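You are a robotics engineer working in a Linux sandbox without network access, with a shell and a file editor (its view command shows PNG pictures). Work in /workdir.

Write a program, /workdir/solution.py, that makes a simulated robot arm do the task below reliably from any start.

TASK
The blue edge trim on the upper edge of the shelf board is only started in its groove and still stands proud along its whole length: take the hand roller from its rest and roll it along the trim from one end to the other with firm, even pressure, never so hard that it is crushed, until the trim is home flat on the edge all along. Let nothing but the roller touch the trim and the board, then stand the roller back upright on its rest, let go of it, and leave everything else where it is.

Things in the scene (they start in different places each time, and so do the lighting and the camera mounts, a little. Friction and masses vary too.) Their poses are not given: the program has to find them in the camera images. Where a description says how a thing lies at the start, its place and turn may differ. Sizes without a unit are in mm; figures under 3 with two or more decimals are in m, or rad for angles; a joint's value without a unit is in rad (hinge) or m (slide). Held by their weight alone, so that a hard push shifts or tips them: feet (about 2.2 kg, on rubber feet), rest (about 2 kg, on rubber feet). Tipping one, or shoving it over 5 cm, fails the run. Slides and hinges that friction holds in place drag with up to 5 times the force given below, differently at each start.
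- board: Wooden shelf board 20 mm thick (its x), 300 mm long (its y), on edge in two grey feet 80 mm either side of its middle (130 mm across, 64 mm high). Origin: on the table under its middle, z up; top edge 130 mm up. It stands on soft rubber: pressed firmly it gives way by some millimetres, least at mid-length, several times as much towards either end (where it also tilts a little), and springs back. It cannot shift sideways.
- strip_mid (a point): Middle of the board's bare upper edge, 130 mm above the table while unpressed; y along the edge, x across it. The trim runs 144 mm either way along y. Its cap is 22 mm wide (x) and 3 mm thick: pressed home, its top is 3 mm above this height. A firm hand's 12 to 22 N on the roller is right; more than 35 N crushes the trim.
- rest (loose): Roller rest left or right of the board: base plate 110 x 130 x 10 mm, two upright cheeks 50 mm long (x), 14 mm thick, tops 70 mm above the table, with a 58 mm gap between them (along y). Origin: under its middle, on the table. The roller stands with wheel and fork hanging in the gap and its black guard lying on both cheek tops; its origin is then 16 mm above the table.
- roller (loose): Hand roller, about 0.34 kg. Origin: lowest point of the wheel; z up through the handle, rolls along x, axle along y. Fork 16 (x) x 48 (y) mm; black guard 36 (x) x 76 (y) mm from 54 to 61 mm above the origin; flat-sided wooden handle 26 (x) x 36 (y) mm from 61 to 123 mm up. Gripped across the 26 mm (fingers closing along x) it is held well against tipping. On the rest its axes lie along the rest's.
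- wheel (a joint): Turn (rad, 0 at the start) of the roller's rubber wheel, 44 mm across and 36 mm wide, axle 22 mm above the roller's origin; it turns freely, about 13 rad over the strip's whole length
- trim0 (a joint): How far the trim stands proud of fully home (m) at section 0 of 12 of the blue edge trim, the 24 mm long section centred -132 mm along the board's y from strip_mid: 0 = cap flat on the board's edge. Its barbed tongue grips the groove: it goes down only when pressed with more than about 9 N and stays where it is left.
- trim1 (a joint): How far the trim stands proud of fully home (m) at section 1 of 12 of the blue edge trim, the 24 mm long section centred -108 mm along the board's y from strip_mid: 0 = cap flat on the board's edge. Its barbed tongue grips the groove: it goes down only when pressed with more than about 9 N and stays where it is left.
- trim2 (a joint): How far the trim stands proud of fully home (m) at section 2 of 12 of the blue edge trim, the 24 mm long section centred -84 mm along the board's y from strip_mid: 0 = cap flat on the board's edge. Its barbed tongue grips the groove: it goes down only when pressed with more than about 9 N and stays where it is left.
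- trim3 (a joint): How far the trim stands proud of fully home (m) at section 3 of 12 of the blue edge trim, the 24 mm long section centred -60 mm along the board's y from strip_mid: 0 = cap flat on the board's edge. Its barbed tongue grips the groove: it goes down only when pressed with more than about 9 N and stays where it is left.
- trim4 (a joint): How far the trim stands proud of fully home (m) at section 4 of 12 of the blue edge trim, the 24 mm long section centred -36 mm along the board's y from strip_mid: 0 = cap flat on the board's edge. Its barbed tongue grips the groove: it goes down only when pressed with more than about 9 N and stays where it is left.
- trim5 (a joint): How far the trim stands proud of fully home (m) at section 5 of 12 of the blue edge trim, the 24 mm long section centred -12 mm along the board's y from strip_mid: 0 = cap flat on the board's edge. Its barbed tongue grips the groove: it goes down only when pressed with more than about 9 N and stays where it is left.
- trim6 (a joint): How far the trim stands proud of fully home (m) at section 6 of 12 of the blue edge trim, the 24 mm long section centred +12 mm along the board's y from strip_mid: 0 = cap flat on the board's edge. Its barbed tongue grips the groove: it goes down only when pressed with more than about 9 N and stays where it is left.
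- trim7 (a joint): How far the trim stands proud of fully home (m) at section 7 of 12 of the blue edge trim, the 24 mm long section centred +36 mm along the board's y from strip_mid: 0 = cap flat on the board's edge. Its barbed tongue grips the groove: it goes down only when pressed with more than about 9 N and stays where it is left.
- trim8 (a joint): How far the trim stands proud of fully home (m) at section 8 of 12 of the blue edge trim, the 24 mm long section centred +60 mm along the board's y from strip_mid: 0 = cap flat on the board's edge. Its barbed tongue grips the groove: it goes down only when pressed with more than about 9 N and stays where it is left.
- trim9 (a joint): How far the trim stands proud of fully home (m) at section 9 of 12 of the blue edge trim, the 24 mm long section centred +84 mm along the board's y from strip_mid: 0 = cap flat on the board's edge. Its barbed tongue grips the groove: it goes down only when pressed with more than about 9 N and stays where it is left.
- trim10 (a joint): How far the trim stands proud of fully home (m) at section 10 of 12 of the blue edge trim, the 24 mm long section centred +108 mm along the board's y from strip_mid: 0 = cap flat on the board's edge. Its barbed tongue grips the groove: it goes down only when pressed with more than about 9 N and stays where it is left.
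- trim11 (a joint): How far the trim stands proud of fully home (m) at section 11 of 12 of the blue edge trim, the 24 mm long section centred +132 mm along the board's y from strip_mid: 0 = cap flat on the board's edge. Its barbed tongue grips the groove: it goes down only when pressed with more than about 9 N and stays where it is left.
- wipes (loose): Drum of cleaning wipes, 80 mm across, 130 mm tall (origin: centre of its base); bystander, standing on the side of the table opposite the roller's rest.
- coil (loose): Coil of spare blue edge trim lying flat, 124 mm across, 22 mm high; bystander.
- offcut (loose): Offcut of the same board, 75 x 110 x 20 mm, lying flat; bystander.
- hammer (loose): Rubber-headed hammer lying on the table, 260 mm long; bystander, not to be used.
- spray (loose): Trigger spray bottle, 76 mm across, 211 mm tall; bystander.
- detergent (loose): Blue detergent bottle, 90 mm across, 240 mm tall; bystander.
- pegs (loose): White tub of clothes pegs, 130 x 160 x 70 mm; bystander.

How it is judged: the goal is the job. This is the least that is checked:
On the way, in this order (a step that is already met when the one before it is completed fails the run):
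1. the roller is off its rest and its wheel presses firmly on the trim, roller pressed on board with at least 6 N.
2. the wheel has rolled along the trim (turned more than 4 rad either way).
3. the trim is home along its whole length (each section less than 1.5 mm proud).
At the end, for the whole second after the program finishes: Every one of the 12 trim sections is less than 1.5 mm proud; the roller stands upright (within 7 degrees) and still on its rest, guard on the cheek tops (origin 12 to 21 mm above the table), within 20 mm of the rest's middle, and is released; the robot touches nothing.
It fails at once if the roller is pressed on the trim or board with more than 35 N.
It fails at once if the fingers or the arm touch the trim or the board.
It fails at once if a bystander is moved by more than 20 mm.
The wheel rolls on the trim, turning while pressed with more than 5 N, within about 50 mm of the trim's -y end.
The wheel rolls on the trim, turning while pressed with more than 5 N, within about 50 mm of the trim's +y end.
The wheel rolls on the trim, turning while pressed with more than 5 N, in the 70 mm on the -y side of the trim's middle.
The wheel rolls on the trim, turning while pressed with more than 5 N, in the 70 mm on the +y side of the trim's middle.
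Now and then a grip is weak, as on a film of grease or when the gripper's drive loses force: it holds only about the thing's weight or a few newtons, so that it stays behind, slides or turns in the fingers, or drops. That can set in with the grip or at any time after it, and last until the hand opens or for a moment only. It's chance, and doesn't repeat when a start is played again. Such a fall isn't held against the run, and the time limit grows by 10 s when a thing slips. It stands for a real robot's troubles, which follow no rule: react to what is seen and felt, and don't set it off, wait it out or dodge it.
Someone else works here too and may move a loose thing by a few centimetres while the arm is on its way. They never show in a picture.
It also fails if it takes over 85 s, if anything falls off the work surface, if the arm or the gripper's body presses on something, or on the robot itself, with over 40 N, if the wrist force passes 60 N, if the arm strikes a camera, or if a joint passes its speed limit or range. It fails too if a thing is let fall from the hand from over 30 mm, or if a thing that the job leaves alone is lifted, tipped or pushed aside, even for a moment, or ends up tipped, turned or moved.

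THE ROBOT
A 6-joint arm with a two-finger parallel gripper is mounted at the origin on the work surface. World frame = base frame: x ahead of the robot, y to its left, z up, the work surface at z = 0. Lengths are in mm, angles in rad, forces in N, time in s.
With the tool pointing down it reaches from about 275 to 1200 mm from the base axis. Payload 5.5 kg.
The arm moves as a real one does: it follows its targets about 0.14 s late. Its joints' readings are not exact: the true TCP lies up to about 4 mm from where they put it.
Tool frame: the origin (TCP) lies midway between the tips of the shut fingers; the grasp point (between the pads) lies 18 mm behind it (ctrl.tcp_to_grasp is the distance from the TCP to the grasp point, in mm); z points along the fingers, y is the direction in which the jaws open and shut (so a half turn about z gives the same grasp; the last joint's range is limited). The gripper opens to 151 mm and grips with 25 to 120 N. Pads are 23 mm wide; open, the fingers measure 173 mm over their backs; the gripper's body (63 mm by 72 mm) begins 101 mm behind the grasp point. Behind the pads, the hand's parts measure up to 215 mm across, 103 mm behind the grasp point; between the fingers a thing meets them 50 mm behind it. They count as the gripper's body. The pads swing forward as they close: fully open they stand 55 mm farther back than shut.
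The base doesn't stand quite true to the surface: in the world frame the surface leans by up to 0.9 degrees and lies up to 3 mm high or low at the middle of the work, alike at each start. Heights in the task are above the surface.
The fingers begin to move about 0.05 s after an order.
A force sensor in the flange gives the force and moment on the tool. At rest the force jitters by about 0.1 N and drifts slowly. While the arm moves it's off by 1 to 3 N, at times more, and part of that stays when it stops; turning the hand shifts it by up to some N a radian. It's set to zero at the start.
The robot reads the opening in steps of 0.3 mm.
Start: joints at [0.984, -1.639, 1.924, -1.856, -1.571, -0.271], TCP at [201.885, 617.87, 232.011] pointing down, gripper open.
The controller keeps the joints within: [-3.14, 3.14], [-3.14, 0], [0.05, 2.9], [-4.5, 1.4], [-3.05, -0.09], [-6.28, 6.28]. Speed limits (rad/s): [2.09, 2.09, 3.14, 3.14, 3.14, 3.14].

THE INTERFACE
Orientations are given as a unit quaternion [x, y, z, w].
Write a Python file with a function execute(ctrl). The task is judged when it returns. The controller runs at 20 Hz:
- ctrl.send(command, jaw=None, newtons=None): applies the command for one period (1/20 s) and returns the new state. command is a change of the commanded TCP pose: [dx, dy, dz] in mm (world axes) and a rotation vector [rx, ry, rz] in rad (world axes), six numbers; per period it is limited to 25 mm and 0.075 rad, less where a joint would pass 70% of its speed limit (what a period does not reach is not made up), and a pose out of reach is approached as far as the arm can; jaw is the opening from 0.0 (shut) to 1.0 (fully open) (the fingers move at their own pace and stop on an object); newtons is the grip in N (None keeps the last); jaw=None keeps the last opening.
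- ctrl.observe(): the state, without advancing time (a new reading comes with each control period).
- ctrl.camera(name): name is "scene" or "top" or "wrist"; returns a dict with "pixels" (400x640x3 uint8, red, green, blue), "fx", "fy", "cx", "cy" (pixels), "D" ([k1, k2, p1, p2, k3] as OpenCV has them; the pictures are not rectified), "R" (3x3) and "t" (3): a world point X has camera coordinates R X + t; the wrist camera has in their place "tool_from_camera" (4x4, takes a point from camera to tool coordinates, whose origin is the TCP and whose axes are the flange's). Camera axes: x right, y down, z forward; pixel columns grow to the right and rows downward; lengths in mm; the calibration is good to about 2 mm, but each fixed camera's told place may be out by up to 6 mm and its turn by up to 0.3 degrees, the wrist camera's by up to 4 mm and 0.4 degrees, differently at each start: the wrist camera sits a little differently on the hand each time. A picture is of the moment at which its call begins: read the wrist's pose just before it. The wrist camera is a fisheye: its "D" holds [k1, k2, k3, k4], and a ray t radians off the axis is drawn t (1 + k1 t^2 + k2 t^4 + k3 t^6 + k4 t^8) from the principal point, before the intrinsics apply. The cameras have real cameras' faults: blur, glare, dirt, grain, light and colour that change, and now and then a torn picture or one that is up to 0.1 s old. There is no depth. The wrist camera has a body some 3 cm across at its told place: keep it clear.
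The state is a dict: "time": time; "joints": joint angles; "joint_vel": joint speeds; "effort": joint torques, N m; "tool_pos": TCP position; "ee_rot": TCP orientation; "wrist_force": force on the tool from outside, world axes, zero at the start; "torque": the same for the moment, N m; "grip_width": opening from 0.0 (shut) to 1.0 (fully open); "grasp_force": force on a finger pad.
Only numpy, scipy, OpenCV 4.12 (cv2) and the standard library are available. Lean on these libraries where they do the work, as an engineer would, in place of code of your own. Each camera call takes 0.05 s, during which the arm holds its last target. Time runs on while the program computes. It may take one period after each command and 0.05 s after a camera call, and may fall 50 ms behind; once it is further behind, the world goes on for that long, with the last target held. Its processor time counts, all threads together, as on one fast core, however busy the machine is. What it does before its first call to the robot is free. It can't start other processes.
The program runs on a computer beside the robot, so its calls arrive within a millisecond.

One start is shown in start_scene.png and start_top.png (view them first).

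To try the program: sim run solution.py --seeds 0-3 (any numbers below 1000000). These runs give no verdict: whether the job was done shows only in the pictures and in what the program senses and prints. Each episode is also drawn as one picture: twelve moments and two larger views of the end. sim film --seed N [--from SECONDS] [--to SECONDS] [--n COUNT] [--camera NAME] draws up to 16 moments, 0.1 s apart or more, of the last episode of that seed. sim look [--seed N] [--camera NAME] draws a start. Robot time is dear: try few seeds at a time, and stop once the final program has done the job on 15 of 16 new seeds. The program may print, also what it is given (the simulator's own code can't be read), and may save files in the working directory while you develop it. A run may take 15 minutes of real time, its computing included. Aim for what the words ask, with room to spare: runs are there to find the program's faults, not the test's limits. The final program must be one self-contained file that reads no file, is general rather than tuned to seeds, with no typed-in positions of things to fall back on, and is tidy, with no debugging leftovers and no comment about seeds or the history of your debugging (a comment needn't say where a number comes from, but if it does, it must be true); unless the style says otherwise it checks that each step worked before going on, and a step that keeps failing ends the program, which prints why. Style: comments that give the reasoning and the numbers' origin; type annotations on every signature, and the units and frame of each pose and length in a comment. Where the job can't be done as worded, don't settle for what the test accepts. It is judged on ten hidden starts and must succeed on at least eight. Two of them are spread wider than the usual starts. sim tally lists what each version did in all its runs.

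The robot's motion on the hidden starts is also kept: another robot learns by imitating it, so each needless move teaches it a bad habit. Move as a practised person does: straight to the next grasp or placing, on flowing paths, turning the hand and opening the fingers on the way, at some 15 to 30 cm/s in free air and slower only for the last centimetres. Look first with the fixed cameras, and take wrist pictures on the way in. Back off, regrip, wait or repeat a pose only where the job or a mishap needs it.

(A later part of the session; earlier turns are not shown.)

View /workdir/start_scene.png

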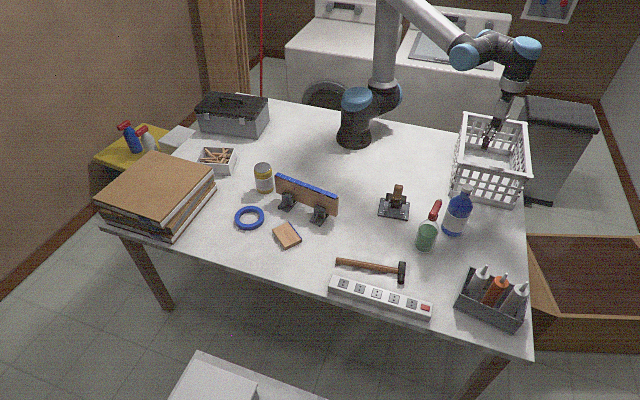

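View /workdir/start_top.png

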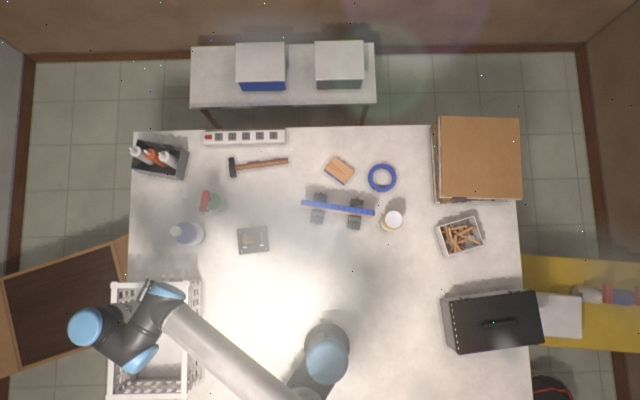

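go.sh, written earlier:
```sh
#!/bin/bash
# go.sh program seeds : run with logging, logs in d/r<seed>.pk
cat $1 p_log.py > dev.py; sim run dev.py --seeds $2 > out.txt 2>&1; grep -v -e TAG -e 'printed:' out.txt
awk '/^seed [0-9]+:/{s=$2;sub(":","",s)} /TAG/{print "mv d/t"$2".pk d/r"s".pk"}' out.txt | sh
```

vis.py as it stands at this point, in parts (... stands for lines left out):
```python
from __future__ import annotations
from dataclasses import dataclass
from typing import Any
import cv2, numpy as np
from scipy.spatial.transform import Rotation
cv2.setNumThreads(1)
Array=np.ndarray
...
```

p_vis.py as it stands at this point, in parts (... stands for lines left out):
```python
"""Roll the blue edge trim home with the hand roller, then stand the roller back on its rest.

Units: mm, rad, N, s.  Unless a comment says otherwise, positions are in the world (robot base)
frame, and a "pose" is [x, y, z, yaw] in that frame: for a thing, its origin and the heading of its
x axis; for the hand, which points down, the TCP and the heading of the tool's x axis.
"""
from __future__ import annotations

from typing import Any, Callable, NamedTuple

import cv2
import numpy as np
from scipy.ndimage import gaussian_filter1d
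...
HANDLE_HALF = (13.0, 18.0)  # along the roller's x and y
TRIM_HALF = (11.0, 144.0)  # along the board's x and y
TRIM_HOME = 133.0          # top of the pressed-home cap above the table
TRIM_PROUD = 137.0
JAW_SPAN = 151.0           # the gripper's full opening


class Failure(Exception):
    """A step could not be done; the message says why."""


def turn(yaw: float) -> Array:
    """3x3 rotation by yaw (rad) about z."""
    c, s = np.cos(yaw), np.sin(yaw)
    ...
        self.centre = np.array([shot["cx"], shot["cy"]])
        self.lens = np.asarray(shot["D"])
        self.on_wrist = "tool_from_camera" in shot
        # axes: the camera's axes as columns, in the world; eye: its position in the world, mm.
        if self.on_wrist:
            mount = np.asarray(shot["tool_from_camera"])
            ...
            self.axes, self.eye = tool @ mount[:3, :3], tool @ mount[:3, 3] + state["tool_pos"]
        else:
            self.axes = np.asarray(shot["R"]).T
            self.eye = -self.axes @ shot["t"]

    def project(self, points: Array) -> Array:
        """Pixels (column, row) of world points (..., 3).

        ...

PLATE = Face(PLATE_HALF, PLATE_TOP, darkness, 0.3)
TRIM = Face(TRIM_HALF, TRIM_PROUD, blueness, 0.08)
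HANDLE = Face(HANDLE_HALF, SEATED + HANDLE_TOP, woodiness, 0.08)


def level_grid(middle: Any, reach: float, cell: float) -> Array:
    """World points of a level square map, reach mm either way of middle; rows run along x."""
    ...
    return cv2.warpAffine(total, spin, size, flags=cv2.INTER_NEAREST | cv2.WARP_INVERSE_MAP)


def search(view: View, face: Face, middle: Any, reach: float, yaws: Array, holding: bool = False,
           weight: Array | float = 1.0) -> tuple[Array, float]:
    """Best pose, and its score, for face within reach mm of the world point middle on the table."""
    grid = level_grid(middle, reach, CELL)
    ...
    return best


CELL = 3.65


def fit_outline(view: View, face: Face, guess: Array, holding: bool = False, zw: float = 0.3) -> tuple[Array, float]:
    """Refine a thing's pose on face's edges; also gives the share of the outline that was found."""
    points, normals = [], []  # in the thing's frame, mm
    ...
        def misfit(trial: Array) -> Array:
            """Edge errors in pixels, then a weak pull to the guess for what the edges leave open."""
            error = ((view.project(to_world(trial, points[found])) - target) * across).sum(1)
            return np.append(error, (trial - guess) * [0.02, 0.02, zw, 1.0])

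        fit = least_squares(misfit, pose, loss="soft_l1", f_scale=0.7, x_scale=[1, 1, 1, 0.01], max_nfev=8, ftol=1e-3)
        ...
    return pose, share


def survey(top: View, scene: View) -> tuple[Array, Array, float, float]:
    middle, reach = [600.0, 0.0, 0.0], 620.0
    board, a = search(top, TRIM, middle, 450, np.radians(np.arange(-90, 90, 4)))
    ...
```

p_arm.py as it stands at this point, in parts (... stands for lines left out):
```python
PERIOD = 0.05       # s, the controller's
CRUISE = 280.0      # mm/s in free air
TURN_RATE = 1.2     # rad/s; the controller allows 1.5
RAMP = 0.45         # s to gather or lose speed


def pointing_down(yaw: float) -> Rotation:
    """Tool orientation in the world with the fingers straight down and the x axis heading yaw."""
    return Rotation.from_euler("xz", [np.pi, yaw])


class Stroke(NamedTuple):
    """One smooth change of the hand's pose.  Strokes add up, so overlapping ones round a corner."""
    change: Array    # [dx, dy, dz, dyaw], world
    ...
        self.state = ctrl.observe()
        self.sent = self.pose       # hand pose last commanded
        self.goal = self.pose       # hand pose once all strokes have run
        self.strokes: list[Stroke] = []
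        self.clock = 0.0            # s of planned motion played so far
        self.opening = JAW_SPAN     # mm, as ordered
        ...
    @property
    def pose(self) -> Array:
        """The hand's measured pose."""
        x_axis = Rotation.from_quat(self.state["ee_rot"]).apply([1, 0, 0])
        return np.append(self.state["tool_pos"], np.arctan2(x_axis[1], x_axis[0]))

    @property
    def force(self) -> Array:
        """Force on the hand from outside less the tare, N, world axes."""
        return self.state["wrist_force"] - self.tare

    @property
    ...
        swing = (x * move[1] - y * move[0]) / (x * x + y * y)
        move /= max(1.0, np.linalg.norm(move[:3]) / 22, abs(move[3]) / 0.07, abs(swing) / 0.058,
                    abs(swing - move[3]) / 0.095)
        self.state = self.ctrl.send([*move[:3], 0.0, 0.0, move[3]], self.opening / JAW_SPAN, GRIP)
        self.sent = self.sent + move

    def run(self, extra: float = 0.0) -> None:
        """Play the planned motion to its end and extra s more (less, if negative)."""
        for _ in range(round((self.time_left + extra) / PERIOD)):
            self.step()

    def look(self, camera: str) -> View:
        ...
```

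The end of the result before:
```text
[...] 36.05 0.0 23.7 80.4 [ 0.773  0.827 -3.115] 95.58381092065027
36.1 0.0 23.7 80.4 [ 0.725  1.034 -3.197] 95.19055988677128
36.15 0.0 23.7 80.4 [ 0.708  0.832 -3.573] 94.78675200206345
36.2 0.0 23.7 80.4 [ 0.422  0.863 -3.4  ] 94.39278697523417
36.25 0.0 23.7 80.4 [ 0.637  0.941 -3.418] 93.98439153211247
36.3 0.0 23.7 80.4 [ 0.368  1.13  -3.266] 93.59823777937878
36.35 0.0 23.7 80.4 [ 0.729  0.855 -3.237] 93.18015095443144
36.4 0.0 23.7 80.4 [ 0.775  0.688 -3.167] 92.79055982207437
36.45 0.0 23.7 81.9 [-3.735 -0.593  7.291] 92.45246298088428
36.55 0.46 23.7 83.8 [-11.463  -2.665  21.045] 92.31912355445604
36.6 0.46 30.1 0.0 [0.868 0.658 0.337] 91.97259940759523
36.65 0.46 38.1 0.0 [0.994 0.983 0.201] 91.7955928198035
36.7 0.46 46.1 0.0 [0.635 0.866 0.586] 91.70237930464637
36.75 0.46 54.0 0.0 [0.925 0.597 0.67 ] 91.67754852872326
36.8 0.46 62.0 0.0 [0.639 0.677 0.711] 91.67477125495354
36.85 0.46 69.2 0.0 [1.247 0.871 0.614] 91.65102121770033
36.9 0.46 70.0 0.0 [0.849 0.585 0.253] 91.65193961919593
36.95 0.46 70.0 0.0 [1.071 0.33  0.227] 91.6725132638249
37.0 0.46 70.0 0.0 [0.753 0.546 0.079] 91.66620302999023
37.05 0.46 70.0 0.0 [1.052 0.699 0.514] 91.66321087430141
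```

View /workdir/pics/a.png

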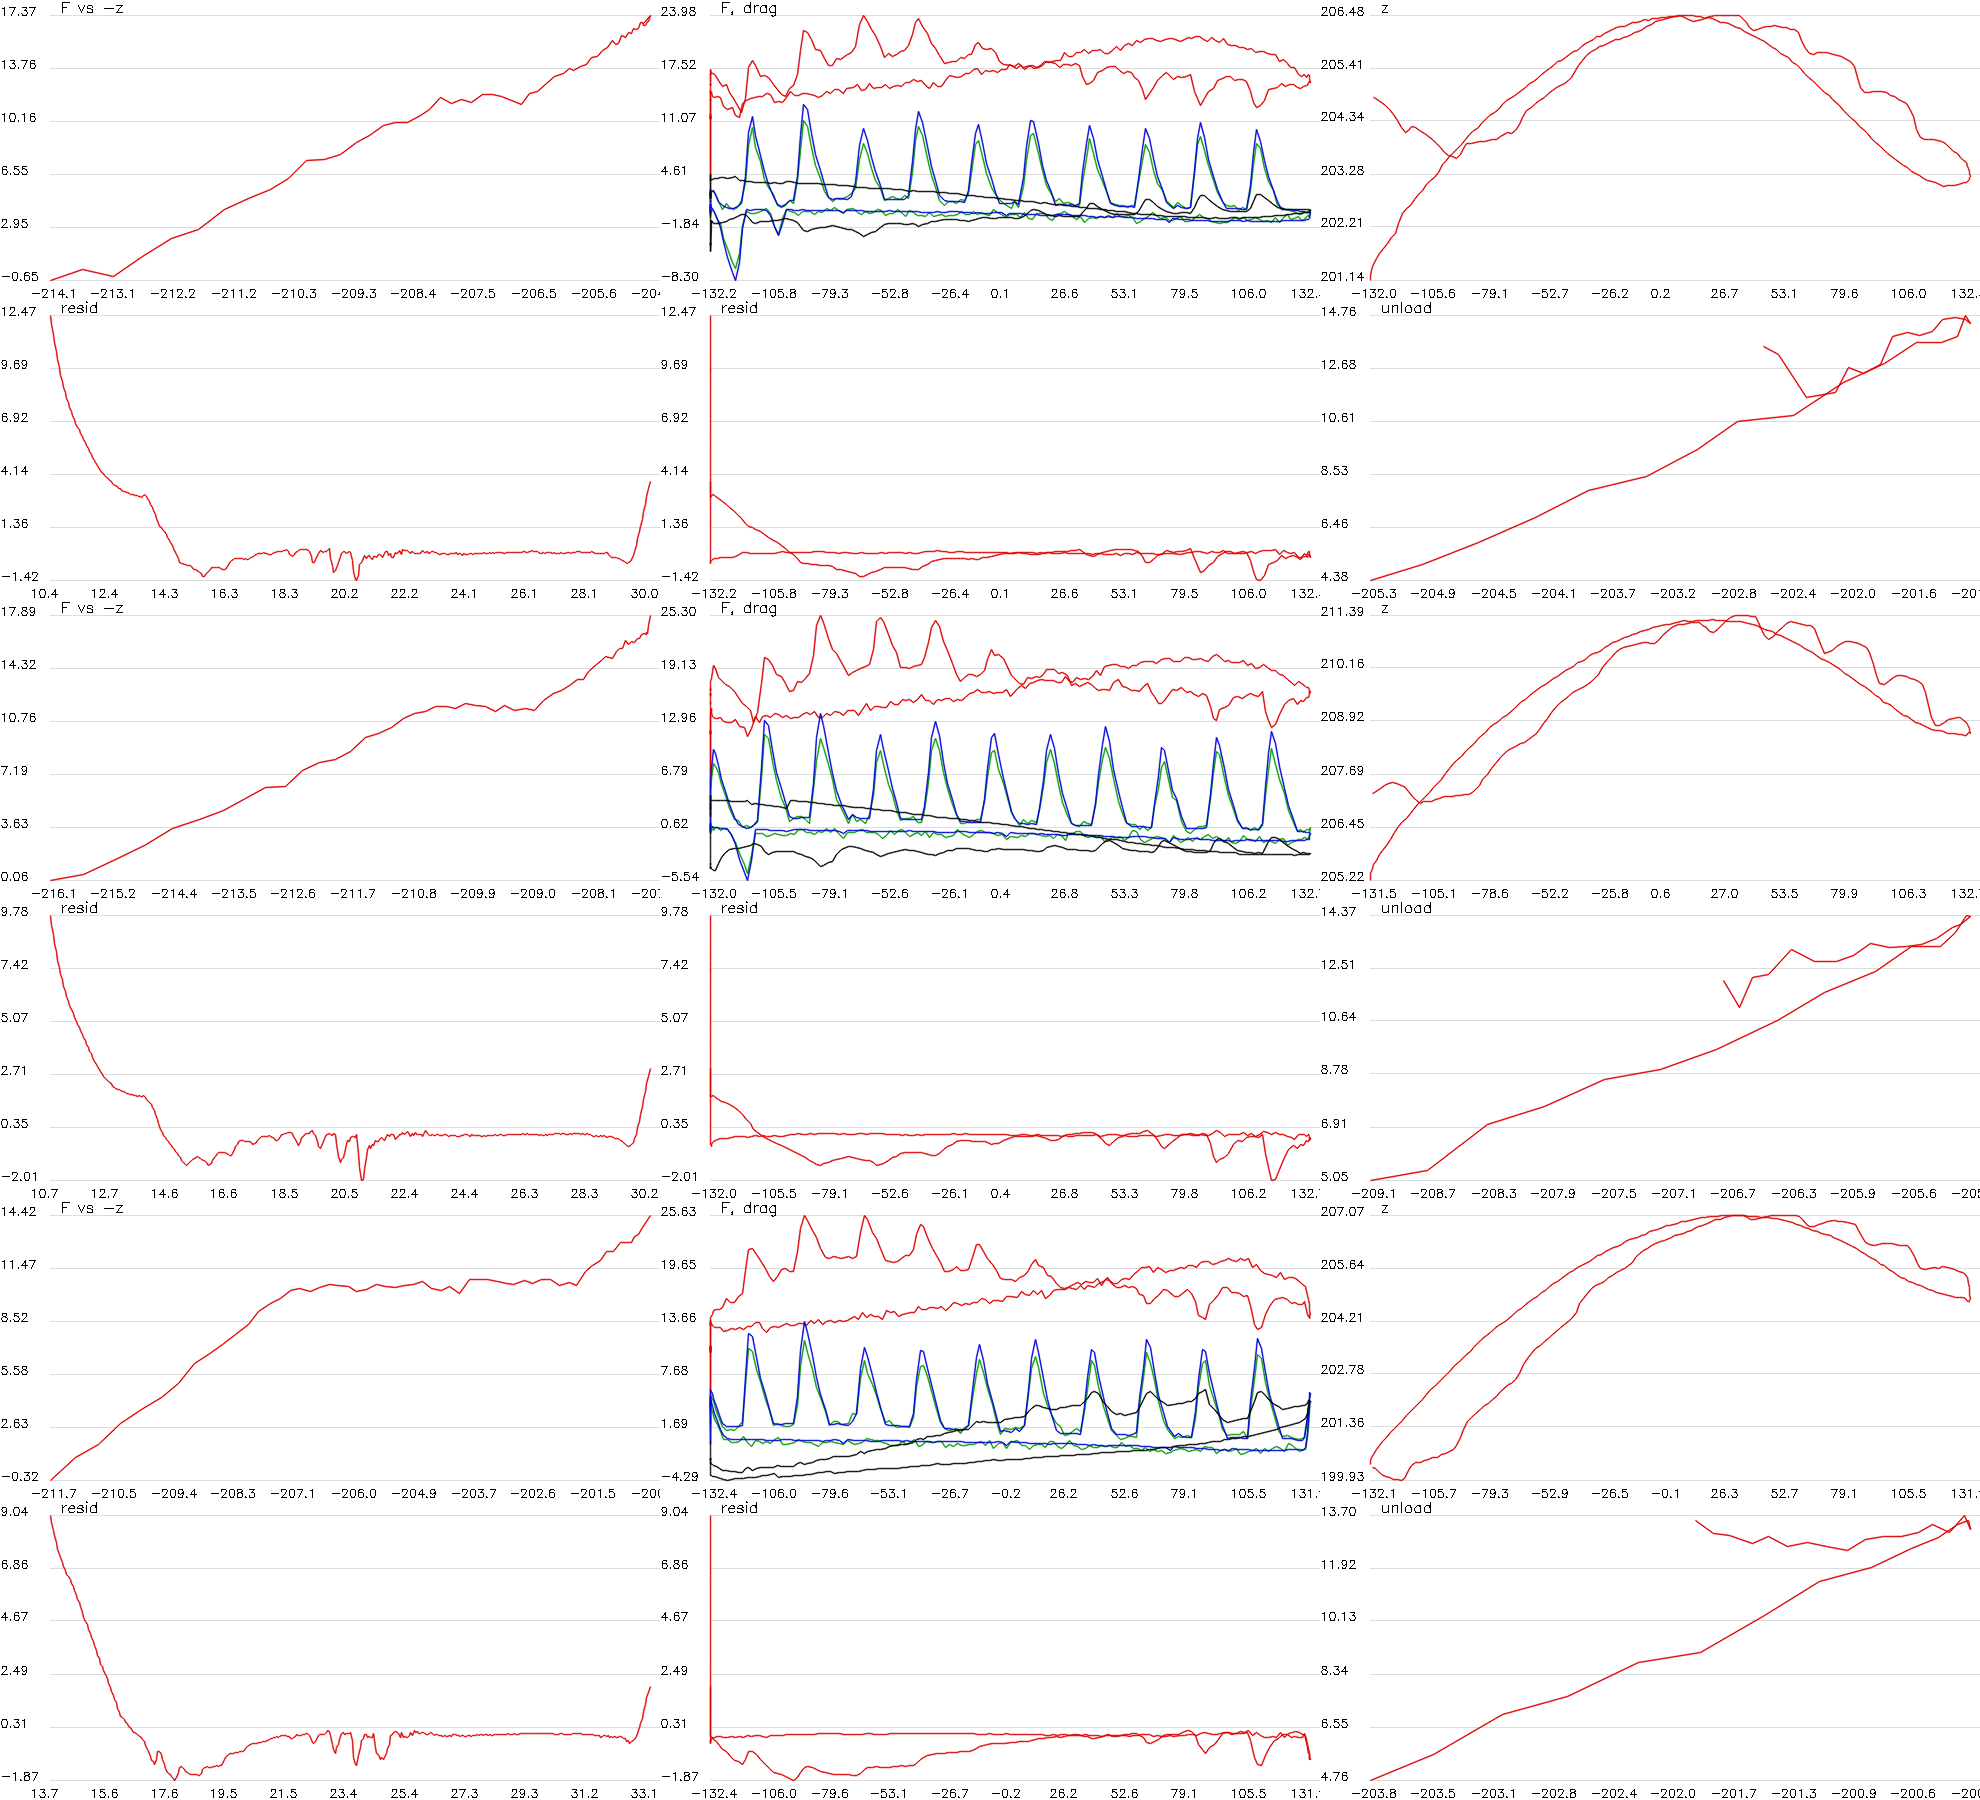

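```bash
cd /workdir; python3 - <<'E'
v=open('p_vis.py').read(); a=open('p_arm.py').read()
def rep(s,x,y):
    assert s.count(x)==1,x
    return s.replace(x,y)
v=rep(v,v[:v.index('from __future__')],'''"""Roll the blue edge trim home with the hand roller, then stand the roller back on its rest.

The fixed cameras find the board and the rest, the wrist camera corrects both on the way in, and
the wrist force holds the pressure even while the board gives way under the wheel.

Units: mm, rad, N, s.  Unless a comment says otherwise, everything is in the table frame: the
robot's base frame, tipped and raised so that z = 0 is the real work surface.  A "pose" is
[x, y, z, yaw] in that frame: for a thing, its origin and the heading of its x axis; for the hand,
which points down, the TCP and the heading of the tool's x axis.
"""
''')
v=rep(v,'from scipy.spatial','from scipy.signal import find_peaks\nfrom scipy.spatial')
v=rep(v,'TRIM_PROUD = 137.0\n','SECTIONS = 12\n')
v=rep(v,"full opening\n",'''full opening

# Measured in trial runs by pressing the wheel on the trim.
TRIM_PROUD = TRIM_HOME + 3.0  # top of the cap as it starts, mm above the table
# The base's lean, the same at each start: the table frame's axes and origin (mm) in the base frame.
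TABLE_AXES = Rotation.from_rotvec([-0.015, -0.003, 0.0]).as_matrix()
TABLE_ORIGIN = np.array([0.0, 0.0, 1.0])
''')
v=rep(v,'''@ shot["t"]
''','''@ shot["t"]
        self.axes, self.eye = TABLE_AXES.T @ self.axes, TABLE_AXES.T @ (self.eye - TABLE_ORIGIN)
''')
v=rep(v,"in the world; eye: its position in the world, mm.","and eye: its position (mm), both in the table frame.")
v=rep(v,"CELL = 3.65\n\n\n","")
v=rep(v,"woodiness, 0.08)\n","woodiness, 0.08)\nCELL = 3.65  # mm per cell of a search map: about a top-camera pixel, and it divides the half sizes\n")
v=rep(v,"HANDLE = Face(HANDLE_HALF, SEATED + HANDLE_TOP, woodiness, 0.08)\n","")
v=v[:v.index('def survey')]+'''def survey(top: View, scene: View) -> tuple[Array, Array] | None:
    """Poses of the board and of the rest from the fixed cameras; None if either is unclear."""
    middle, reach = [600.0, 0.0, 0.0], 680.0  # the part of the table that the arm works over
    board, board_score = search(top, TRIM, middle, reach - TRIM_HALF[1], np.radians(np.arange(-90, 90, 4)))
    # Other things are dark and square too: the rest is apart from the board and has wood above it.
    grid = level_grid(middle, reach, CELL)
    weight = (np.linalg.norm(grid - board[:3], axis=-1) > 130).astype(np.float32)
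    for view, below_top in ((top, 10), (scene, 25)):
        wood = woodiness(view.colours(view.project(grid + [0, 0, SEATED + HANDLE_TOP - below_top])))
        spot = cv2.dilate(cv2.blur(wood, (6, 6)) - cv2.blur(wood, (21, 21)), np.ones((5, 5)))
        weight *= np.clip(0.6 + spot / 0.06, 0.6, 1.0)
    rest, rest_score = search(top, PLATE, middle, reach, np.radians(np.arange(-90, 90, 7.5)), weight=weight)
    if min(board_score, rest_score) < 0.35:
        return None
    return fit_outline(top, TRIM, board)[0], fit_outline(top, PLATE, rest)[0]
'''
v=rep(v,'''holding: bool = False, zw: float = 0.3) -> tuple[Array, float]:''','''holding: bool = False,
                fit_height: bool = False) -> tuple[Array, float]:''')
v=rep(v,'0.02, zw, 1.0','0.02, 0.7 if fit_height else 10.0, 1.0')
a=rep(a,a[a.index('def pointing_down'):a.index('class Stroke')],'')
a=rep(a,'''        x_axis = Rotation.from_quat(self.state["ee_rot"]).apply([1, 0, 0])
        return np.append(self.state["tool_pos"], np.arctan2(x_axis[1], x_axis[0]))''','''        x_axis = Rotation.from_quat(self.state["ee_rot"]).apply([1, 0, 0]) @ TABLE_AXES
        return np.append((self.state["tool_pos"] - TABLE_ORIGIN) @ TABLE_AXES, np.arctan2(x_axis[1], x_axis[0]))''')
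a=rep(a,'self.state["wrist_force"] - self.tare','self.state["wrist_force"] @ TABLE_AXES - self.tare')
a=rep(a,'''        self.strokes: list''','''        self.sent_turn = Rotation.from_quat(self.state["ee_rot"])  # its orientation, base frame
        self.strokes: list''')
a=rep(a,'''        self.state = self.ctrl.send([*move[:3], 0.0, 0.0, move[3]], self.opening / JAW_SPAN, GRIP)
        self.sent = self.sent + move
''','''        self.sent = self.sent + move
        tool = Rotation.from_matrix(TABLE_AXES @ turn(self.sent[3]) @ np.diag([1.0, -1.0, -1.0]))
        command = [*TABLE_AXES @ move[:3], *(tool * self.sent_turn.inv()).as_rotvec()]
        self.sent_turn = tool
        self.state = self.ctrl.send(command, self.opening / JAW_SPAN, GRIP)
''')
a=rep(a,"lose speed\n","lose speed\nGRIP = 80.0         # N: 12 N of drag on the wheel, 90 mm below the pads, must not lever them open\n")
job='''

# --------------------------------------------------------------------------------------- the job

HOLD = GUARD_TOP + 10.0  # TCP above the roller's origin, mm: low on the handle, clear of the guard
OPEN = 70.0              # mm between the pads on the way to and from the handle
CLEAR_OF_BOTTLES = 275.0  # TCP height, mm; the tallest bystander has 240
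CARRY = HOLD + TRIM_PROUD + 35.0  # TCP height, mm, at which the wheel clears the board
PRESS = 19.0             # N, near the top of the 12 to 22 asked for: a section needs about 12
ROLL_SPEED = 55.0        # mm/s: several force readings on each 24 mm section
START_AT = 141.0
STOP_AT = 138.0


def give(along: float) -> float:
    """How far the board sinks under the wheel (mm/N) at along mm from its middle; fitted to trials."""
    return 0.19 + 0.245 * (along / 132) ** 2


def handle_rows(view: View) -> Array | None:
    """First and last picture row of the wood between the fingers; None if there is none."""
    strip = view.rgb[120:335, 314:336].astype(np.float32).mean(1)
    wood = gaussian_filter1d(woodiness(strip), 1.5)
    low, high = np.percentile(wood, (20, 85))
    runs = np.flatnonzero(np.diff(wood > low + 0.4 * (high - low), prepend=False, append=False)).reshape(-1, 2)
    if high - low < 0.04:
        return None
    return 120.0 + runs[np.diff(runs).argmax()]


class Job:
    """The task's steps, and what is known of the scene."""

    def __init__(self, ctrl: Any) -> None:
        self.arm = Arm(ctrl)
        for _ in range(5):
            found = survey(self.arm.look("top"), self.arm.look("scene"))
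            if found:
                break
        else:
            raise Failure("the fixed cameras do not show the board and the rest")
        self.board, self.rest = found
        self.handle = np.zeros(3)
        self.rows = None
        print('survey',*found)#D

    def travel(self, goal: Array, height: float, wait: float) -> None:
        arm = self.arm
        change = goal - arm.goal
        duration = max(np.hypot(*change[:2]) / CRUISE, abs(change[3]) / TURN_RATE) + RAMP
        half_way = arm.goal[:2] + change[:2] / 2
        bow = half_way * max(0.0, 380 / np.linalg.norm(half_way) - 1)
        rise, fall = height - arm.goal[2], height - goal[2]
        arm.plan([0, 0, rise, 0], abs(rise) / CRUISE + RAMP)
        arm.plan(change * [1, 1, 0, 1], duration, wait, [*bow, 0, 0])
        arm.plan([0, 0, -fall, 0], abs(fall) / 150 + RAMP, wait + duration - RAMP)

    def over_rest(self, lift: float, offset: Any = (0, 0, 0)) -> Array:
        return np.append(to_world(self.rest, np.add(offset, [0, 0, SEATED + HOLD + lift])), self.rest[3] + np.pi / 2)

    def over_trim(self, along: float, lift: float) -> Array:
        return np.append(to_world(self.board, [0, along, TRIM_PROUD + HOLD + lift]), self.board[3])

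    def steer(self, goal: Array) -> None:
        change = goal - self.arm.goal
        self.arm.plan(change, 0.3 + max(np.linalg.norm(change[:3]) / 150, abs(change[3]) / TURN_RATE))

    def sight_rest(self, view: View, holding: bool) -> Array | None:
        guess, score = search(view, PLATE, self.rest[:3] * [1, 1, holding], 160,
                              self.rest[3] + np.radians(np.arange(-30, 31, 6)), holding)
        pose, share = fit_outline(view, PLATE, guess, holding, fit_height=not holding)
        print(' rest',round(self.arm.state['time'],2),self.arm.pose,pose,round(score,2),round(share,2))#D
        return pose if score > 0.35 and share > 0.3 else None

    def close_in(self, holding: bool, lift: float) -> None:
        arm = self.arm
        arm.run(-1.1)
        last = None
        for _ in range(25):
            view = arm.look("wrist")
            if holding: self.slipped(view)
            seen = self.sight_rest(view, holding)
            if seen is not None:
                self.rest = seen
                offset = np.zeros(3) if holding else handle_offset(view, seen)
                if not holding: print('   handle',offset)#D
                if offset is not None:
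                    self.handle = offset
                goal = self.over_rest(lift, self.handle)
                steady = last is not None and np.linalg.norm((goal - last)[:2]) < 3
                last = goal
                self.steer(goal)
                if steady and arm.time_left <= RAMP and np.linalg.norm((goal - arm.sent)[:2]) < 5:
                    return
            for _ in range(3):
                arm.step()
        raise Failure("the wrist camera gives no steady sight of the rest")

    def slipped(self, view: View) -> bool:
        rows = handle_rows(view)
        print('   rows',round(self.arm.state['time'],2),None if rows is None else rows-self.rows,round(self.arm.state['grasp_force']))#D
        return rows is None or np.abs(rows - self.rows).max() > 5

    def grip(self) -> bool:
        arm = self.arm
        arm.opening = 0.0
        for _ in range(16):
            before = arm.state["grip_width"]
            arm.step()
            if arm.state["grasp_force"] > 0.9 * GRIP and before - arm.state["grip_width"] < 0.02:
                break
        self.rows = handle_rows(arm.look("wrist"))
        print('grip',arm.state['time'],arm.pose,self.rows,arm.state['grasp_force'],arm.state["grip_width"] * JAW_SPAN,arm.force)#D
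        return self.rows is not None and abs(arm.state["grip_width"] * JAW_SPAN - 2 * HANDLE_HALF[0]) < 4

    def pick_up(self) -> None:
        arm = self.arm
        arm.opening = OPEN
        self.travel(self.over_rest(75), CLEAR_OF_BOTTLES, 0.1)
        self.close_in(False, 75)
        arm.plan([0, 0, -75, 0], 0.95)
        arm.run(-0.4)
        self.sight_rest(arm.look("wrist"), False)
        arm.run()
        self.grip()

    def go_to_trim(self, side: float) -> None:
        arm = self.arm
        self.board[2] = self.rest[2]
        self.travel(self.over_trim(side * START_AT, 16), CARRY, 0.5)
        for n in (6, 4):
            for _ in range(n): arm.step()
            self.slipped(arm.look("wrist"))
        arm.run(-0.7)
        sightings = []
        for _ in range(12):
            view = arm.look("wrist")
            self.slipped(view)
            guess, score = search(view, TRIM, self.board[:3], 210, self.board[3] + np.radians(np.arange(-10, 11, 2)), True)
            pose, share = fit_outline(view, TRIM, guess, True)
            print(' trim',round(arm.state['time'],2),arm.pose,pose,round(score,2),round(share,2))#D
            if share > 0.35:
                sightings.append(pose)
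                self.board = np.median(sightings[-3:], axis=0)
                self.steer(self.over_trim(side * START_AT, 16))
                if len(sightings) >= 4 and np.linalg.norm((pose - self.board)[:2]) < 3:
                    return
            arm.step()
            arm.step()
        raise Failure("the wrist camera gives no steady sight of the trim")

    def along(self, pose: Array) -> float:
        return float((pose - self.board)[:3] @ turn(self.board[3])[:, 1])

    def press(self, newtons: float) -> None:
        arm = self.arm
        before = give(self.along(arm.sent))
        arm.goal[2] -= np.clip(0.15 * before * (newtons - arm.force[2]), -2.0, 1.0)
        arm.step()
        arm.goal[2] -= newtons * (give(self.along(arm.sent)) - before)

    def roll(self, side: float) -> None:
        arm = self.arm
        free = []
        for _ in range(8):
            arm.goal[2] -= 1.0
            arm.step()
            free.append(arm.force)
        arm.tare += np.median(free[3:], axis=0)
        for _ in range(70):
            self.press(PRESS)
            if arm.force[2] > PRESS - 1.5:
                break
        self.slipped(arm.look("wrist"))
        for _ in range(2):
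            side = -side
            way = side * STOP_AT - self.along(arm.goal)
            arm.plan([*turn(self.board[3])[:, 1] * way, 0], abs(way) / ROLL_SPEED + RAMP)
            for _ in range(round(arm.time_left / PERIOD) + 2):
                self.press(PRESS)
            self.slipped(arm.look("wrist"))

    def put_back(self) -> None:
        arm = self.arm
        self.travel(self.over_rest(75), CARRY, 0.3)
        self.close_in(True, 75)
        arm.plan([0, 0, -71, 0], 1.1)
        arm.run()
        arm.tare += arm.force
        for _ in range(50):
            arm.goal[2] -= 0.3
            arm.step()
            if arm.force[2] > 2.5:
                break
        print('placed',arm.pose-self.over_rest(0))#D
        arm.goal[2] = arm.pose[2]
        arm.opening = OPEN
        arm.run(0.25)
        arm.plan([0, 0, 85, 0], 0.8)
        arm.run(0.1)
        view = arm.look("wrist")
        print('final',handle_offset(view,self.sight_rest(view, False)))#D


def execute(ctrl: Any) -> None:
    try:
        job = Job(ctrl)
        job.pick_up()
        side = np.sign(job.along(job.rest))
        job.go_to_trim(side)
        job.roll(side)
        job.put_back()
    except Failure as failure:
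        print(f"Stopped: {failure}")
'''
open('base.py','w').write(v+a);open('job.py','w').write(job)
E
cat base.py job.py > ex3.py; ./go.sh ex3.py 3-8
```

```text
seed 3: ran (25.69 s, 0.14 s of it while the program computed)
  peaks (forces smoothed over 0.04 s; joint_speed as a share of its limit): {'wrist_N': 22.58, 'joint_speed': 0.29}; upsets: ['feet was moved 25 mm at 5.8 s']
    survey [ 434.63 -113.22    0.      0.05] [406.34 233.1    0.    -0.27]
     rest 1.99 [373.9  294.75 275.05   1.29] [404.89 232.11 -10.09  -0.27] 0.82 0.82
       handle [4.39 3.21 0.  ]
     rest 2.19 [395.7  254.45 271.2    1.3 ] [404.69 236.88  -0.05  -0.28] 0.99 0.74
       handle [3.18 1.33 0.  ]
     rest 2.39 [407.96 236.12 247.39   1.3 ] [405.73 236.76   1.08  -0.26] 0.99 0.96
       handle [1.95 1.81 0.  ]
     rest 2.59 [408.91 236.1  220.31   1.3 ] [405.85 237.07   1.32  -0.27] 0.99 0.86
       handle [1.81 1.81 0.  ]
     rest 3.19 [408.24 238.37 134.05   1.31] [406.05 237.82   3.47  -0.26] 0.75 0.61
    grip 3.9917 [408.4  238.33  88.77   1.31] [183. 288.] 78.79908378257824 23.932698938992047 [-5.25 -1.66 10.75]
       rows 4.34 [0. 0.] 80
       rows 4.59 [0. 0.] 80
       rows 5.44 [-1.  1.] 80
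     trim 5.44 [418.47 128.87 241.74   0.65] [ 435.8  -184.11    1.32    0.06] 0.63 0.32
       rows 5.59 [0. 0.] 80
     trim 5.59 [420.74 104.02 241.72   0.5 ] [ 433.32 -109.62    1.34    0.04] 0.74 0.45
       rows 5.74 [0. 0.] 80
     trim 5.74 [422.94  80.73 241.66   0.36] [ 433.3  -109.83    1.36    0.04] 0.86 0.52
       rows 5.89 [0. 0.] 80
     trim 5.89 [425.13  57.89 240.23   0.22] [ 423.28 -130.59    1.35    0.04] 0.69 0.5
       rows 6.04 [ 0. -1.] 80
     trim 6.04 [426.84  38.45 233.01   0.09] [421.76 -93.01   1.35   0.05] 0.75 0.62
       rows 6.19 [0. 0.] 80
     trim 6.19 [427.    31.95 225.69   0.05] [422.1  -93.03   1.36   0.05] 0.74 0.53
       rows 8.09 [1. 0.] 83
       rows 13.74 [1. 0.] 83
       rows 19.34 [0. 0.] 83
       rows 20.59 [-1.  1.] 80
     rest 20.59 [410.48 144.7  241.74   0.7 ] [404.57 235.71   1.33  -0.26] 0.93 0.71
       rows 20.79 [-1.  1.] 80
     rest 20.79 [408.84 175.27 241.72   0.9 ] [404.19 237.14   1.33  -0.25] 0.79 0.76
       rows 20.99 [-1.  1.] 80
     rest 20.99 [406.7  206.43 240.71   1.11] [404.85 238.32   1.34  -0.25] 0.71 0.64
       rows 21.19 [0. 0.] 80
     rest 21.19 [404.81 232.56 226.48   1.29] [404.83 237.11   1.34  -0.27] 0.75 0.57
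       rows 21.39 [0. 0.] 80
     rest 21.39 [404.87 237.78 199.2    1.32] [405.6  237.18   1.35  -0.28] 0.78 0.62
    placed [-0.28 -0.05  0.63  0.  ]
     rest 24.34 [405.88 237.23 173.29   1.29] [405.64 237.5    6.66  -0.26] 0.88 0.67
    final [-0.27  1.37  0.  ]
seed 4: ran (27.03 s, 0.13 s of it while the program computed)
  peaks (forces smoothed over 0.04 s; joint_speed as a share of its limit): {'wrist_N': 21.02, 'joint_speed': 0.29}
    survey [554.01   2.45   0.    -0.26] [469.17 335.1   -0.    -0.27]
     rest 1.83 [424.16 382.81 275.     1.3 ] [474.6  335.77  -1.61  -0.26] 0.84 0.76
       handle [1.64 4.27 0.  ]
     rest 2.03 [455.15 350.88 270.66   1.3 ] [473.93 334.43  -6.45  -0.25] 0.97 0.79
       handle [3.2  1.51 0.  ]
     rest 2.23 [473.34 339.31 250.01   1.31] [474.13 334.73  -5.63  -0.26] 0.99 0.99
       handle [2.63 2.04 0.  ]
     rest 2.43 [477.61 336.78 217.37   1.32] [474.02 335.02  -4.38  -0.25] 0.99 0.96
       handle [2.73 2.05 0.  ]
     rest 3.03 [477.34 336.37 128.25   1.32] [474.12 335.64  -3.51  -0.25] 0.79 0.65
    grip 3.8333 [477.67 336.33  83.17   1.32] [181. 288.] 78.64357060067803 23.932698938992047 [-2.05 -2.83 10.58]
       rows 4.18 [-1. -1.] 80
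       rows 4.43 [-1. -1.] 80
       rows 5.58 [ 0. -1.] 80
     trim 5.58 [549.54 209.26 241.65   0.3 ] [561.05  -1.54  -4.36  -0.24] 0.91 0.58
       rows 5.73 [ 0. -1.] 80
     trim 5.73 [560.17 190.57 241.63   0.16] [557.45  -5.74  -4.34  -0.27] 0.95 0.73
       rows 5.88 [ 0. -1.] 80
     trim 5.88 [570.97 172.44 241.48   0.02] [558.97  -7.64  -4.35  -0.24] 0.89 0.82
       rows 6.03 [ 0. -1.] 80
     trim 6.03 [584.14 152.1  238.48  -0.12] [558.2   -7.23  -4.35  -0.24] 0.83 0.73
       rows 8.48 [4. 4.] 86
       rows 14.13 [4. 5.] 90
       rows 19.73 [4. 5.] 90
       rows 21.28 [3. 6.] 82
     rest 21.28 [514.71 262.4  241.67   0.77] [473.55 334.69  -4.36  -0.24] 0.85 0.64
       rows 21.48 [3. 6.] 82
     rest 21.48 [499.67 289.08 241.66   0.97] [473.87 335.37  -4.34  -0.25] 0.77 0.65
       rows 21.68 [3. 6.] 82
     rest 21.68 [484.37 316.24 239.14   1.18] [474.17 335.8   -4.33  -0.25] 0.68 0.56
       rows 21.88 [3. 6.] 82
     rest 21.88 [475.05 333.48 220.46   1.31] [473.85 335.18  -4.33  -0.25] 0.73 0.62
       rows 22.08 [3. 6.] 82
     rest 22.08 [474.23 335.65 191.73   1.32] [473.96 335.47  -4.33  -0.26] 0.78 0.62
    placed [-0.17  0.04 -3.14  0.  ]
     rest 25.68 [474.25 335.56 163.89   1.32] [474.09 335.46  -2.27  -0.25] 0.93 0.74
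    final [-0.88  0.18  0.  ]
seed 5: ran (27.19 s, 0.14 s of it while the program computed)
  peaks (forces smoothed over 0.04 s; joint_speed as a share of its limit): {'wrist_N': 36.75, 'joint_speed': 0.53}
    survey [607.63  30.82   0.    -0.13] [ 465.66 -347.24   -0.     -0.37]
     rest 3.99 [ 451.48 -273.3   275.19    1.21] [ 468.62 -351.     -2.71   -0.38] 0.75 0.61
       handle [5.09 4.27 0.  ]
     rest 4.19 [ 461.04 -320.21  272.28    1.21] [ 468.22 -353.03   -6.73   -0.39] 0.95 0.79
       handle [4.92 4.7  0.  ]
     rest 4.39 [ 471.04 -345.59  253.48    1.2 ] [ 469.54 -349.81   -4.88   -0.36] 0.98 0.89
       handle [4.77 2.16 0.  ]
     rest 4.59 [ 474.74 -350.22  221.45    1.19] [ 469.59 -349.07   -2.08   -0.37] 0.99 0.81
       handle [4.95 2.55 0.  ]
     rest 4.79 [ 474.95 -349.96  191.55    1.2 ] [ 469.2  -349.06   -1.74   -0.36] 0.93 0.88
       handle [5.38 2.67 0.  ]
     rest 5.39 [ 475.32 -348.68  130.6     1.21] [ 469.44 -348.91   -2.78   -0.36] 0.79 0.64
    grip 6.1917 [ 475.21 -348.61   85.66    1.21] [184. 289.] 78.85338657114087 23.932698938992047 [-4.96  4.6  12.09]
       rows 6.54 [0. 0.] 80
       rows 6.79 [0. 0.] 80
       rows 7.74 [-2. -3.] 84
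     trim 7.74 [ 540.96 -210.13  241.59    0.43] [ 580.   -178.92   -1.74   -0.22] 0.45 0.12
       rows 7.89 [-2. -3.] 84
     trim 7.89 [ 553.48 -183.55  241.61    0.29] [615.28  22.21  -1.74  -0.16] 0.77 0.45
       rows 8.04 [-2. -3.] 84
     trim 8.04 [ 565.35 -158.71  241.48    0.15] [613.93  21.62  -1.74  -0.15] 0.83 0.57
       rows 8.19 [-2. -3.] 84
     trim 8.19 [ 577.43 -135.33  238.98    0.01] [614.23  31.51  -1.74  -0.15] 0.79 0.47
       rows 8.34 [-2. -3.] 84
     trim 8.34 [ 588.98 -120.2   229.67   -0.12] [611.85  26.39  -1.74  -0.14] 0.76 0.65
       rows 10.24 [-2. -3.] 86
       rows 15.89 [-2. -3.] 87
       rows 21.49 [-2. -3.] 86
       rows 22.89 [-2. -3.] 84
     rest 22.89 [ 517.17 -256.78  241.61    0.69] [ 352.4  -308.91   -1.74    0.16] 0.28 0.0
       rows 23.09 [-2. -3.] 84
     rest 23.09 [ 498.78 -291.95  241.57    0.89] [ 468.6  -355.44   -1.74   -0.37] 0.33 0.12
       rows 23.29 [-2. -4.] 84
     rest 23.29 [ 480.08 -328.56  238.1     1.09] [ 469.41 -351.34   -1.74   -0.35] 0.64 0.32
       rows 23.49 [-2. -4.] 84
     rest 23.49 [ 470.3  -347.59  218.05    1.2 ] [ 469.13 -349.38   -1.75   -0.36] 0.77 0.61
    placed [0.03 0.34 5.04 0.  ]
     rest 25.84 [ 469.32 -349.6   174.63    1.21] [ 469.2  -348.94   -1.09   -0.36] 0.94 0.79
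    final [ 0.48 -0.37  0.  ]
seed 6: ran (28.09 s, 0.14 s of it while the program computed)
  peaks (forces smoothed over 0.04 s; joint_speed as a share of its limit): {'wrist_N': 21.27, 'joint_speed': 0.46}
    survey [488.05 -34.22   0.    -0.07] [ 444.7  -343.84    0.     -0.13]
     rest 3.99 [ 435.57 -277.08  275.15    1.42] [ 443.95 -343.59    0.01   -0.14] 0.96 0.61
       handle [5.19 0.97 0.  ]
     rest 4.19 [ 442.23 -322.26  270.82    1.43] [ 443.38 -343.71   -1.33   -0.14] 0.99 0.71
       handle [6.59 1.46 0.  ]
     rest 4.39 [ 447.76 -341.81  251.08    1.43] [ 444.48 -344.28   -5.02   -0.13] 0.99 0.94
       handle [6.6 4.  0. ]
     rest 4.59 [ 450.09 -343.41  221.06    1.43] [ 443.55 -342.22    0.58   -0.13] 0.96 0.92
       handle [5.91 2.3  0.  ]
     rest 5.19 [ 449.84 -340.86  133.18    1.44] [ 444.11 -341.85    2.03   -0.13] 0.76 0.61
    grip 5.9917 [ 449.94 -340.95   88.04    1.44] [198. 291.] 78.74971738595946 23.932698938992047 [-2.8   4.67  9.89]
       rows 6.34 [0. 0.] 80
       rows 6.59 [1. 0.] 80
       rows 7.69 [7. 1.] 80
     trim 7.69 [ 467.84 -235.48  241.61    0.48] [509.56 -28.29   0.58  -0.18] 0.58 0.3
       rows 7.84 [7. 1.] 80
     trim 7.84 [ 470.66 -219.13  241.63    0.34] [487.38 -32.1    0.58  -0.08] 0.92 0.5
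       rows 7.99 [6. 0.] 80
     trim 7.99 [ 473.35 -203.82  241.45    0.2 ] [487.52 -29.41   0.58  -0.08] 0.84 0.45
       rows 8.14 [6. 0.] 80
     trim 8.14 [ 475.66 -188.36  238.62    0.06] [487.32 -24.07   0.58  -0.08] 0.82 0.47
       rows 8.29 [5. 0.] 80
     trim 8.29 [ 475.89 -174.89  229.52   -0.05] [486.3  -27.97   0.58  -0.07] 0.79 0.7
       rows 10.24 [5. 0.] 83
       rows 15.89 [5. 1.] 83
       rows 21.49 [4. 0.] 83
       rows 22.99 [7. 1.] 80
     rest 22.99 [ 455.57 -276.13  241.62    0.87] [ 448.76 -342.71    0.58   -0.16] 0.35 0.21
       rows 23.19 [6. 0.] 80
     rest 23.19 [ 451.26 -299.38  241.6     1.07] [ 450.88 -348.69    0.58   -0.1 ] 0.48 0.32
       rows 23.39 [4. 1.] 80
     rest 23.39 [ 447.12 -323.85  239.75    1.28] [ 443.45 -343.32    0.59   -0.13] 0.64 0.46
       rows 23.59 [ 0. 44.] 80
     rest 23.59 [ 448.32 -344.11  222.8     1.44] [ 443.58 -342.86    0.59   -0.13] 0.66 0.64
       rows 23.79 [0. 1.] 80
     rest 23.79 [ 446.17 -345.25  194.53    1.45] [ 443.65 -342.19    0.59   -0.13] 0.76 0.56
    placed [-0.2   0.29  0.58  0.  ]
     rest 26.74 [ 443.8  -342.41  172.53    1.44] [ 443.82 -342.      4.23   -0.14] 0.93 0.71
    final [ 0.17 -1.06  0.  ]
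seed 7: ran (28.77 s, 0.12 s of it while the program computed)
  peaks (forces smoothed over 0.04 s; joint_speed as a share of its limit): {'wrist_N': 21.88, 'joint_speed': 0.35}
    survey [665.69  67.23   0.    -0.16] [597.06 352.21  -0.     0.26]
     rest 2.12 [539.63 390.75 275.03   1.75] [598.67 352.26   4.2    0.26] 0.81 0.64
       handle None
     rest 2.32 [577.78 365.5  271.52   1.8 ] [599.6  351.49  -1.81   0.26] 1.0 0.78
       handle [-1.42 -2.92  0.  ]
     rest 2.52 [596.55 353.54 255.41   1.83] [603.7  349.21  -7.54   0.26] 0.99 0.9
       handle [-1.81 -3.19  0.  ]
     rest 2.72 [599.43 349.81 224.17   1.83] [599.5  351.42  -0.27   0.27] 1.0 0.83
       handle [-1.13 -2.69  0.  ]
     rest 2.92 [601.67 346.87 189.04   1.83] [599.54 352.13   0.97   0.26] 1.0 0.88
       handle [-1.26 -1.97  0.  ]
     rest 3.52 [599.08 349.89 133.34   1.83] [599.56 352.89   2.37   0.27] 0.8 0.68
    grip 4.3167 [599.29 350.01  88.62   1.83] [178. 283.] 79.10664955343236 23.932698938992047 [-3.99 -0.82  9.57]
       rows 4.67 [1. 0.] 79
       rows 4.92 [0. 0.] 79
       rows 6.42 [-3.  0.] 77
     trim 6.42 [662.78 246.7  241.64   0.4 ] [665.91  66.17   0.99  -0.15] 0.81 0.43
       rows 6.57 [-4.  0.] 77
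     trim 6.57 [669.45 235.98 241.62   0.25] [664.75  59.66   0.99  -0.16] 0.83 0.68
       rows 6.72 [-5.  0.] 77
     trim 6.72 [675.64 225.74 241.48   0.11] [664.67  60.26   0.99  -0.15] 0.84 0.7
       rows 6.87 [-2.  0.] 77
     trim 6.87 [681.79 214.43 238.78  -0.03] [664.54  61.03   0.99  -0.16] 0.81 0.75
       rows 9.32 [ 5. 11.] 77
       rows 14.97 [ 7. 12.] 78
       rows 20.57 [ 6. 13.] 77
       rows 22.47 [ 6. 14.] 77
     rest 22.47 [623.51 308.61 241.62   1.28] [597.19 351.35   0.98   0.27] 0.76 0.5
       rows 22.67 [ 6. 14.] 77
     rest 22.67 [614.75 324.22 241.63   1.48] [598.14 351.69   0.99   0.27] 0.71 0.5
       rows 22.87 [ 6. 15.] 77
     rest 22.87 [604.79 339.97 239.53   1.69] [598.63 351.97   1.     0.27] 0.72 0.44
       rows 23.07 [ 6. 15.] 77
     rest 23.07 [598.83 350.46 221.81   1.82] [597.99 351.23   1.01   0.25] 0.79 0.39
    placed [-0.27  0.   -7.74  0.  ]
     rest 27.42 [598.23 351.32 164.66   1.82] [599.57 352.48   2.4    0.27] 0.94 0.67
    final [-3.02 -0.63  0.  ]
seed 8: ran (27.8 s, 0.15 s of it while the program computed)
  peaks (forces smoothed over 0.04 s; joint_speed as a share of its limit): {'wrist_N': 22.74, 'joint_speed': 0.53}
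    survey [422.37  25.99   0.     0.17] [ 384.46 -372.78    0.     -0.11]
     rest 4.05 [ 387.09 -300.61  275.13    1.45] [ 382.78 -372.79    1.3    -0.1 ] 0.92 0.81
       handle [-4.15 -0.37  0.  ]
     rest 4.25 [ 385.55 -348.95  271.13    1.46] [ 382.89 -372.79    0.28   -0.09] 0.98 0.78
       handle [-4.24 -0.69  0.  ]
     rest 4.45 [ 380.9  -370.82  252.6     1.47] [ 382.44 -373.33   -0.22   -0.1 ] 1.0 0.93
       handle [-4.1   0.95  0.  ]
     rest 4.65 [ 378.88 -373.27  223.46    1.48] [ 382.54 -373.6    -0.78   -0.1 ] 0.99 0.97
       handle [-4.2   0.62  0.  ]
     rest 5.25 [ 378.49 -372.69  131.85    1.47] [ 382.28 -372.28   -0.73   -0.12] 0.77 0.51
    grip 6.05 [ 378.71 -372.91   86.79    1.47] [182. 288.] 78.71528832765432 23.932698938992047 [-0.21  4.37 13.08]
       rows 6.4 [0. 0.] 80
       rows 6.65 [0. 1.] 80
       rows 7.55 [ 0. -1.] 80
     trim 7.55 [ 415.99 -229.82  241.7     0.76] [ 468.72 -189.06   -0.78    0.24] 0.32 0.13
       rows 7.7 [ 0. -1.] 80
     trim 7.7 [ 423.58 -200.27  241.68    0.61] [423.3   24.48  -0.79   0.15] 0.74 0.48
       rows 7.85 [ 0. -1.] 80
     trim 7.85 [ 430.49 -173.78  241.57    0.48] [422.05  24.1   -0.79   0.15] 0.85 0.62
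       rows 8.0 [ 0. -1.] 80
     trim 8.0 [ 437.01 -148.12  239.91    0.34] [421.12  22.82  -0.79   0.16] 0.81 0.47
       rows 8.15 [0. 0.] 80
     trim 8.15 [ 441.82 -125.41  232.28    0.21] [419.47  28.91  -0.79   0.16] 0.83 0.63
       rows 8.3 [0. 0.] 80
     trim 8.3 [ 443.11 -115.93  223.61    0.16] [418.56  28.92  -0.78   0.17] 0.81 0.72
       rows 10.3 [1. 0.] 83
       rows 15.95 [0. 0.] 83
       rows 21.55 [1. 0.] 83
       rows 22.9 [ 0. -1.] 80
     rest 22.9 [ 406.97 -264.46  241.68    0.94] [ 273.04 -472.15   -0.78    0.01] 0.5 0.0
       rows 23.1 [ 0. -1.] 80
     rest 23.1 [ 397.83 -304.95  241.63    1.14] [ 382.54 -366.3    -0.78   -0.1 ] 0.3 0.0
       rows 23.3 [0. 1.] 80
     rest 23.3 [ 388.64 -347.32  238.68    1.34] [ 383.79 -373.31   -0.78   -0.08] 0.64 0.38
       rows 23.5 [0. 3.] 80
     rest 23.5 [ 383.25 -371.39  219.38    1.46] [ 382.9  -372.56   -0.77   -0.13] 0.76 0.49
    placed [-0.09  0.2   0.72  0.  ]
     rest 26.45 [ 383.04 -372.83  171.28    1.44] [ 382.52 -373.2     1.83   -0.11] 0.9 0.64
    final [-1.17  1.81  0.  ]
seed 3 drawn, picture: /workdir/pics/film_27_3.png
seed 4 drawn, picture: /workdir/pics/film_27_4.png
seed 5 drawn, picture: /workdir/pics/film_27_5.png
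seed 6 drawn, picture: /workdir/pics/film_27_6.png
seed 7 drawn, picture: /workdir/pics/film_27_7.png
seed 8 drawn, picture: /workdir/pics/film_27_8.png
6 run
```

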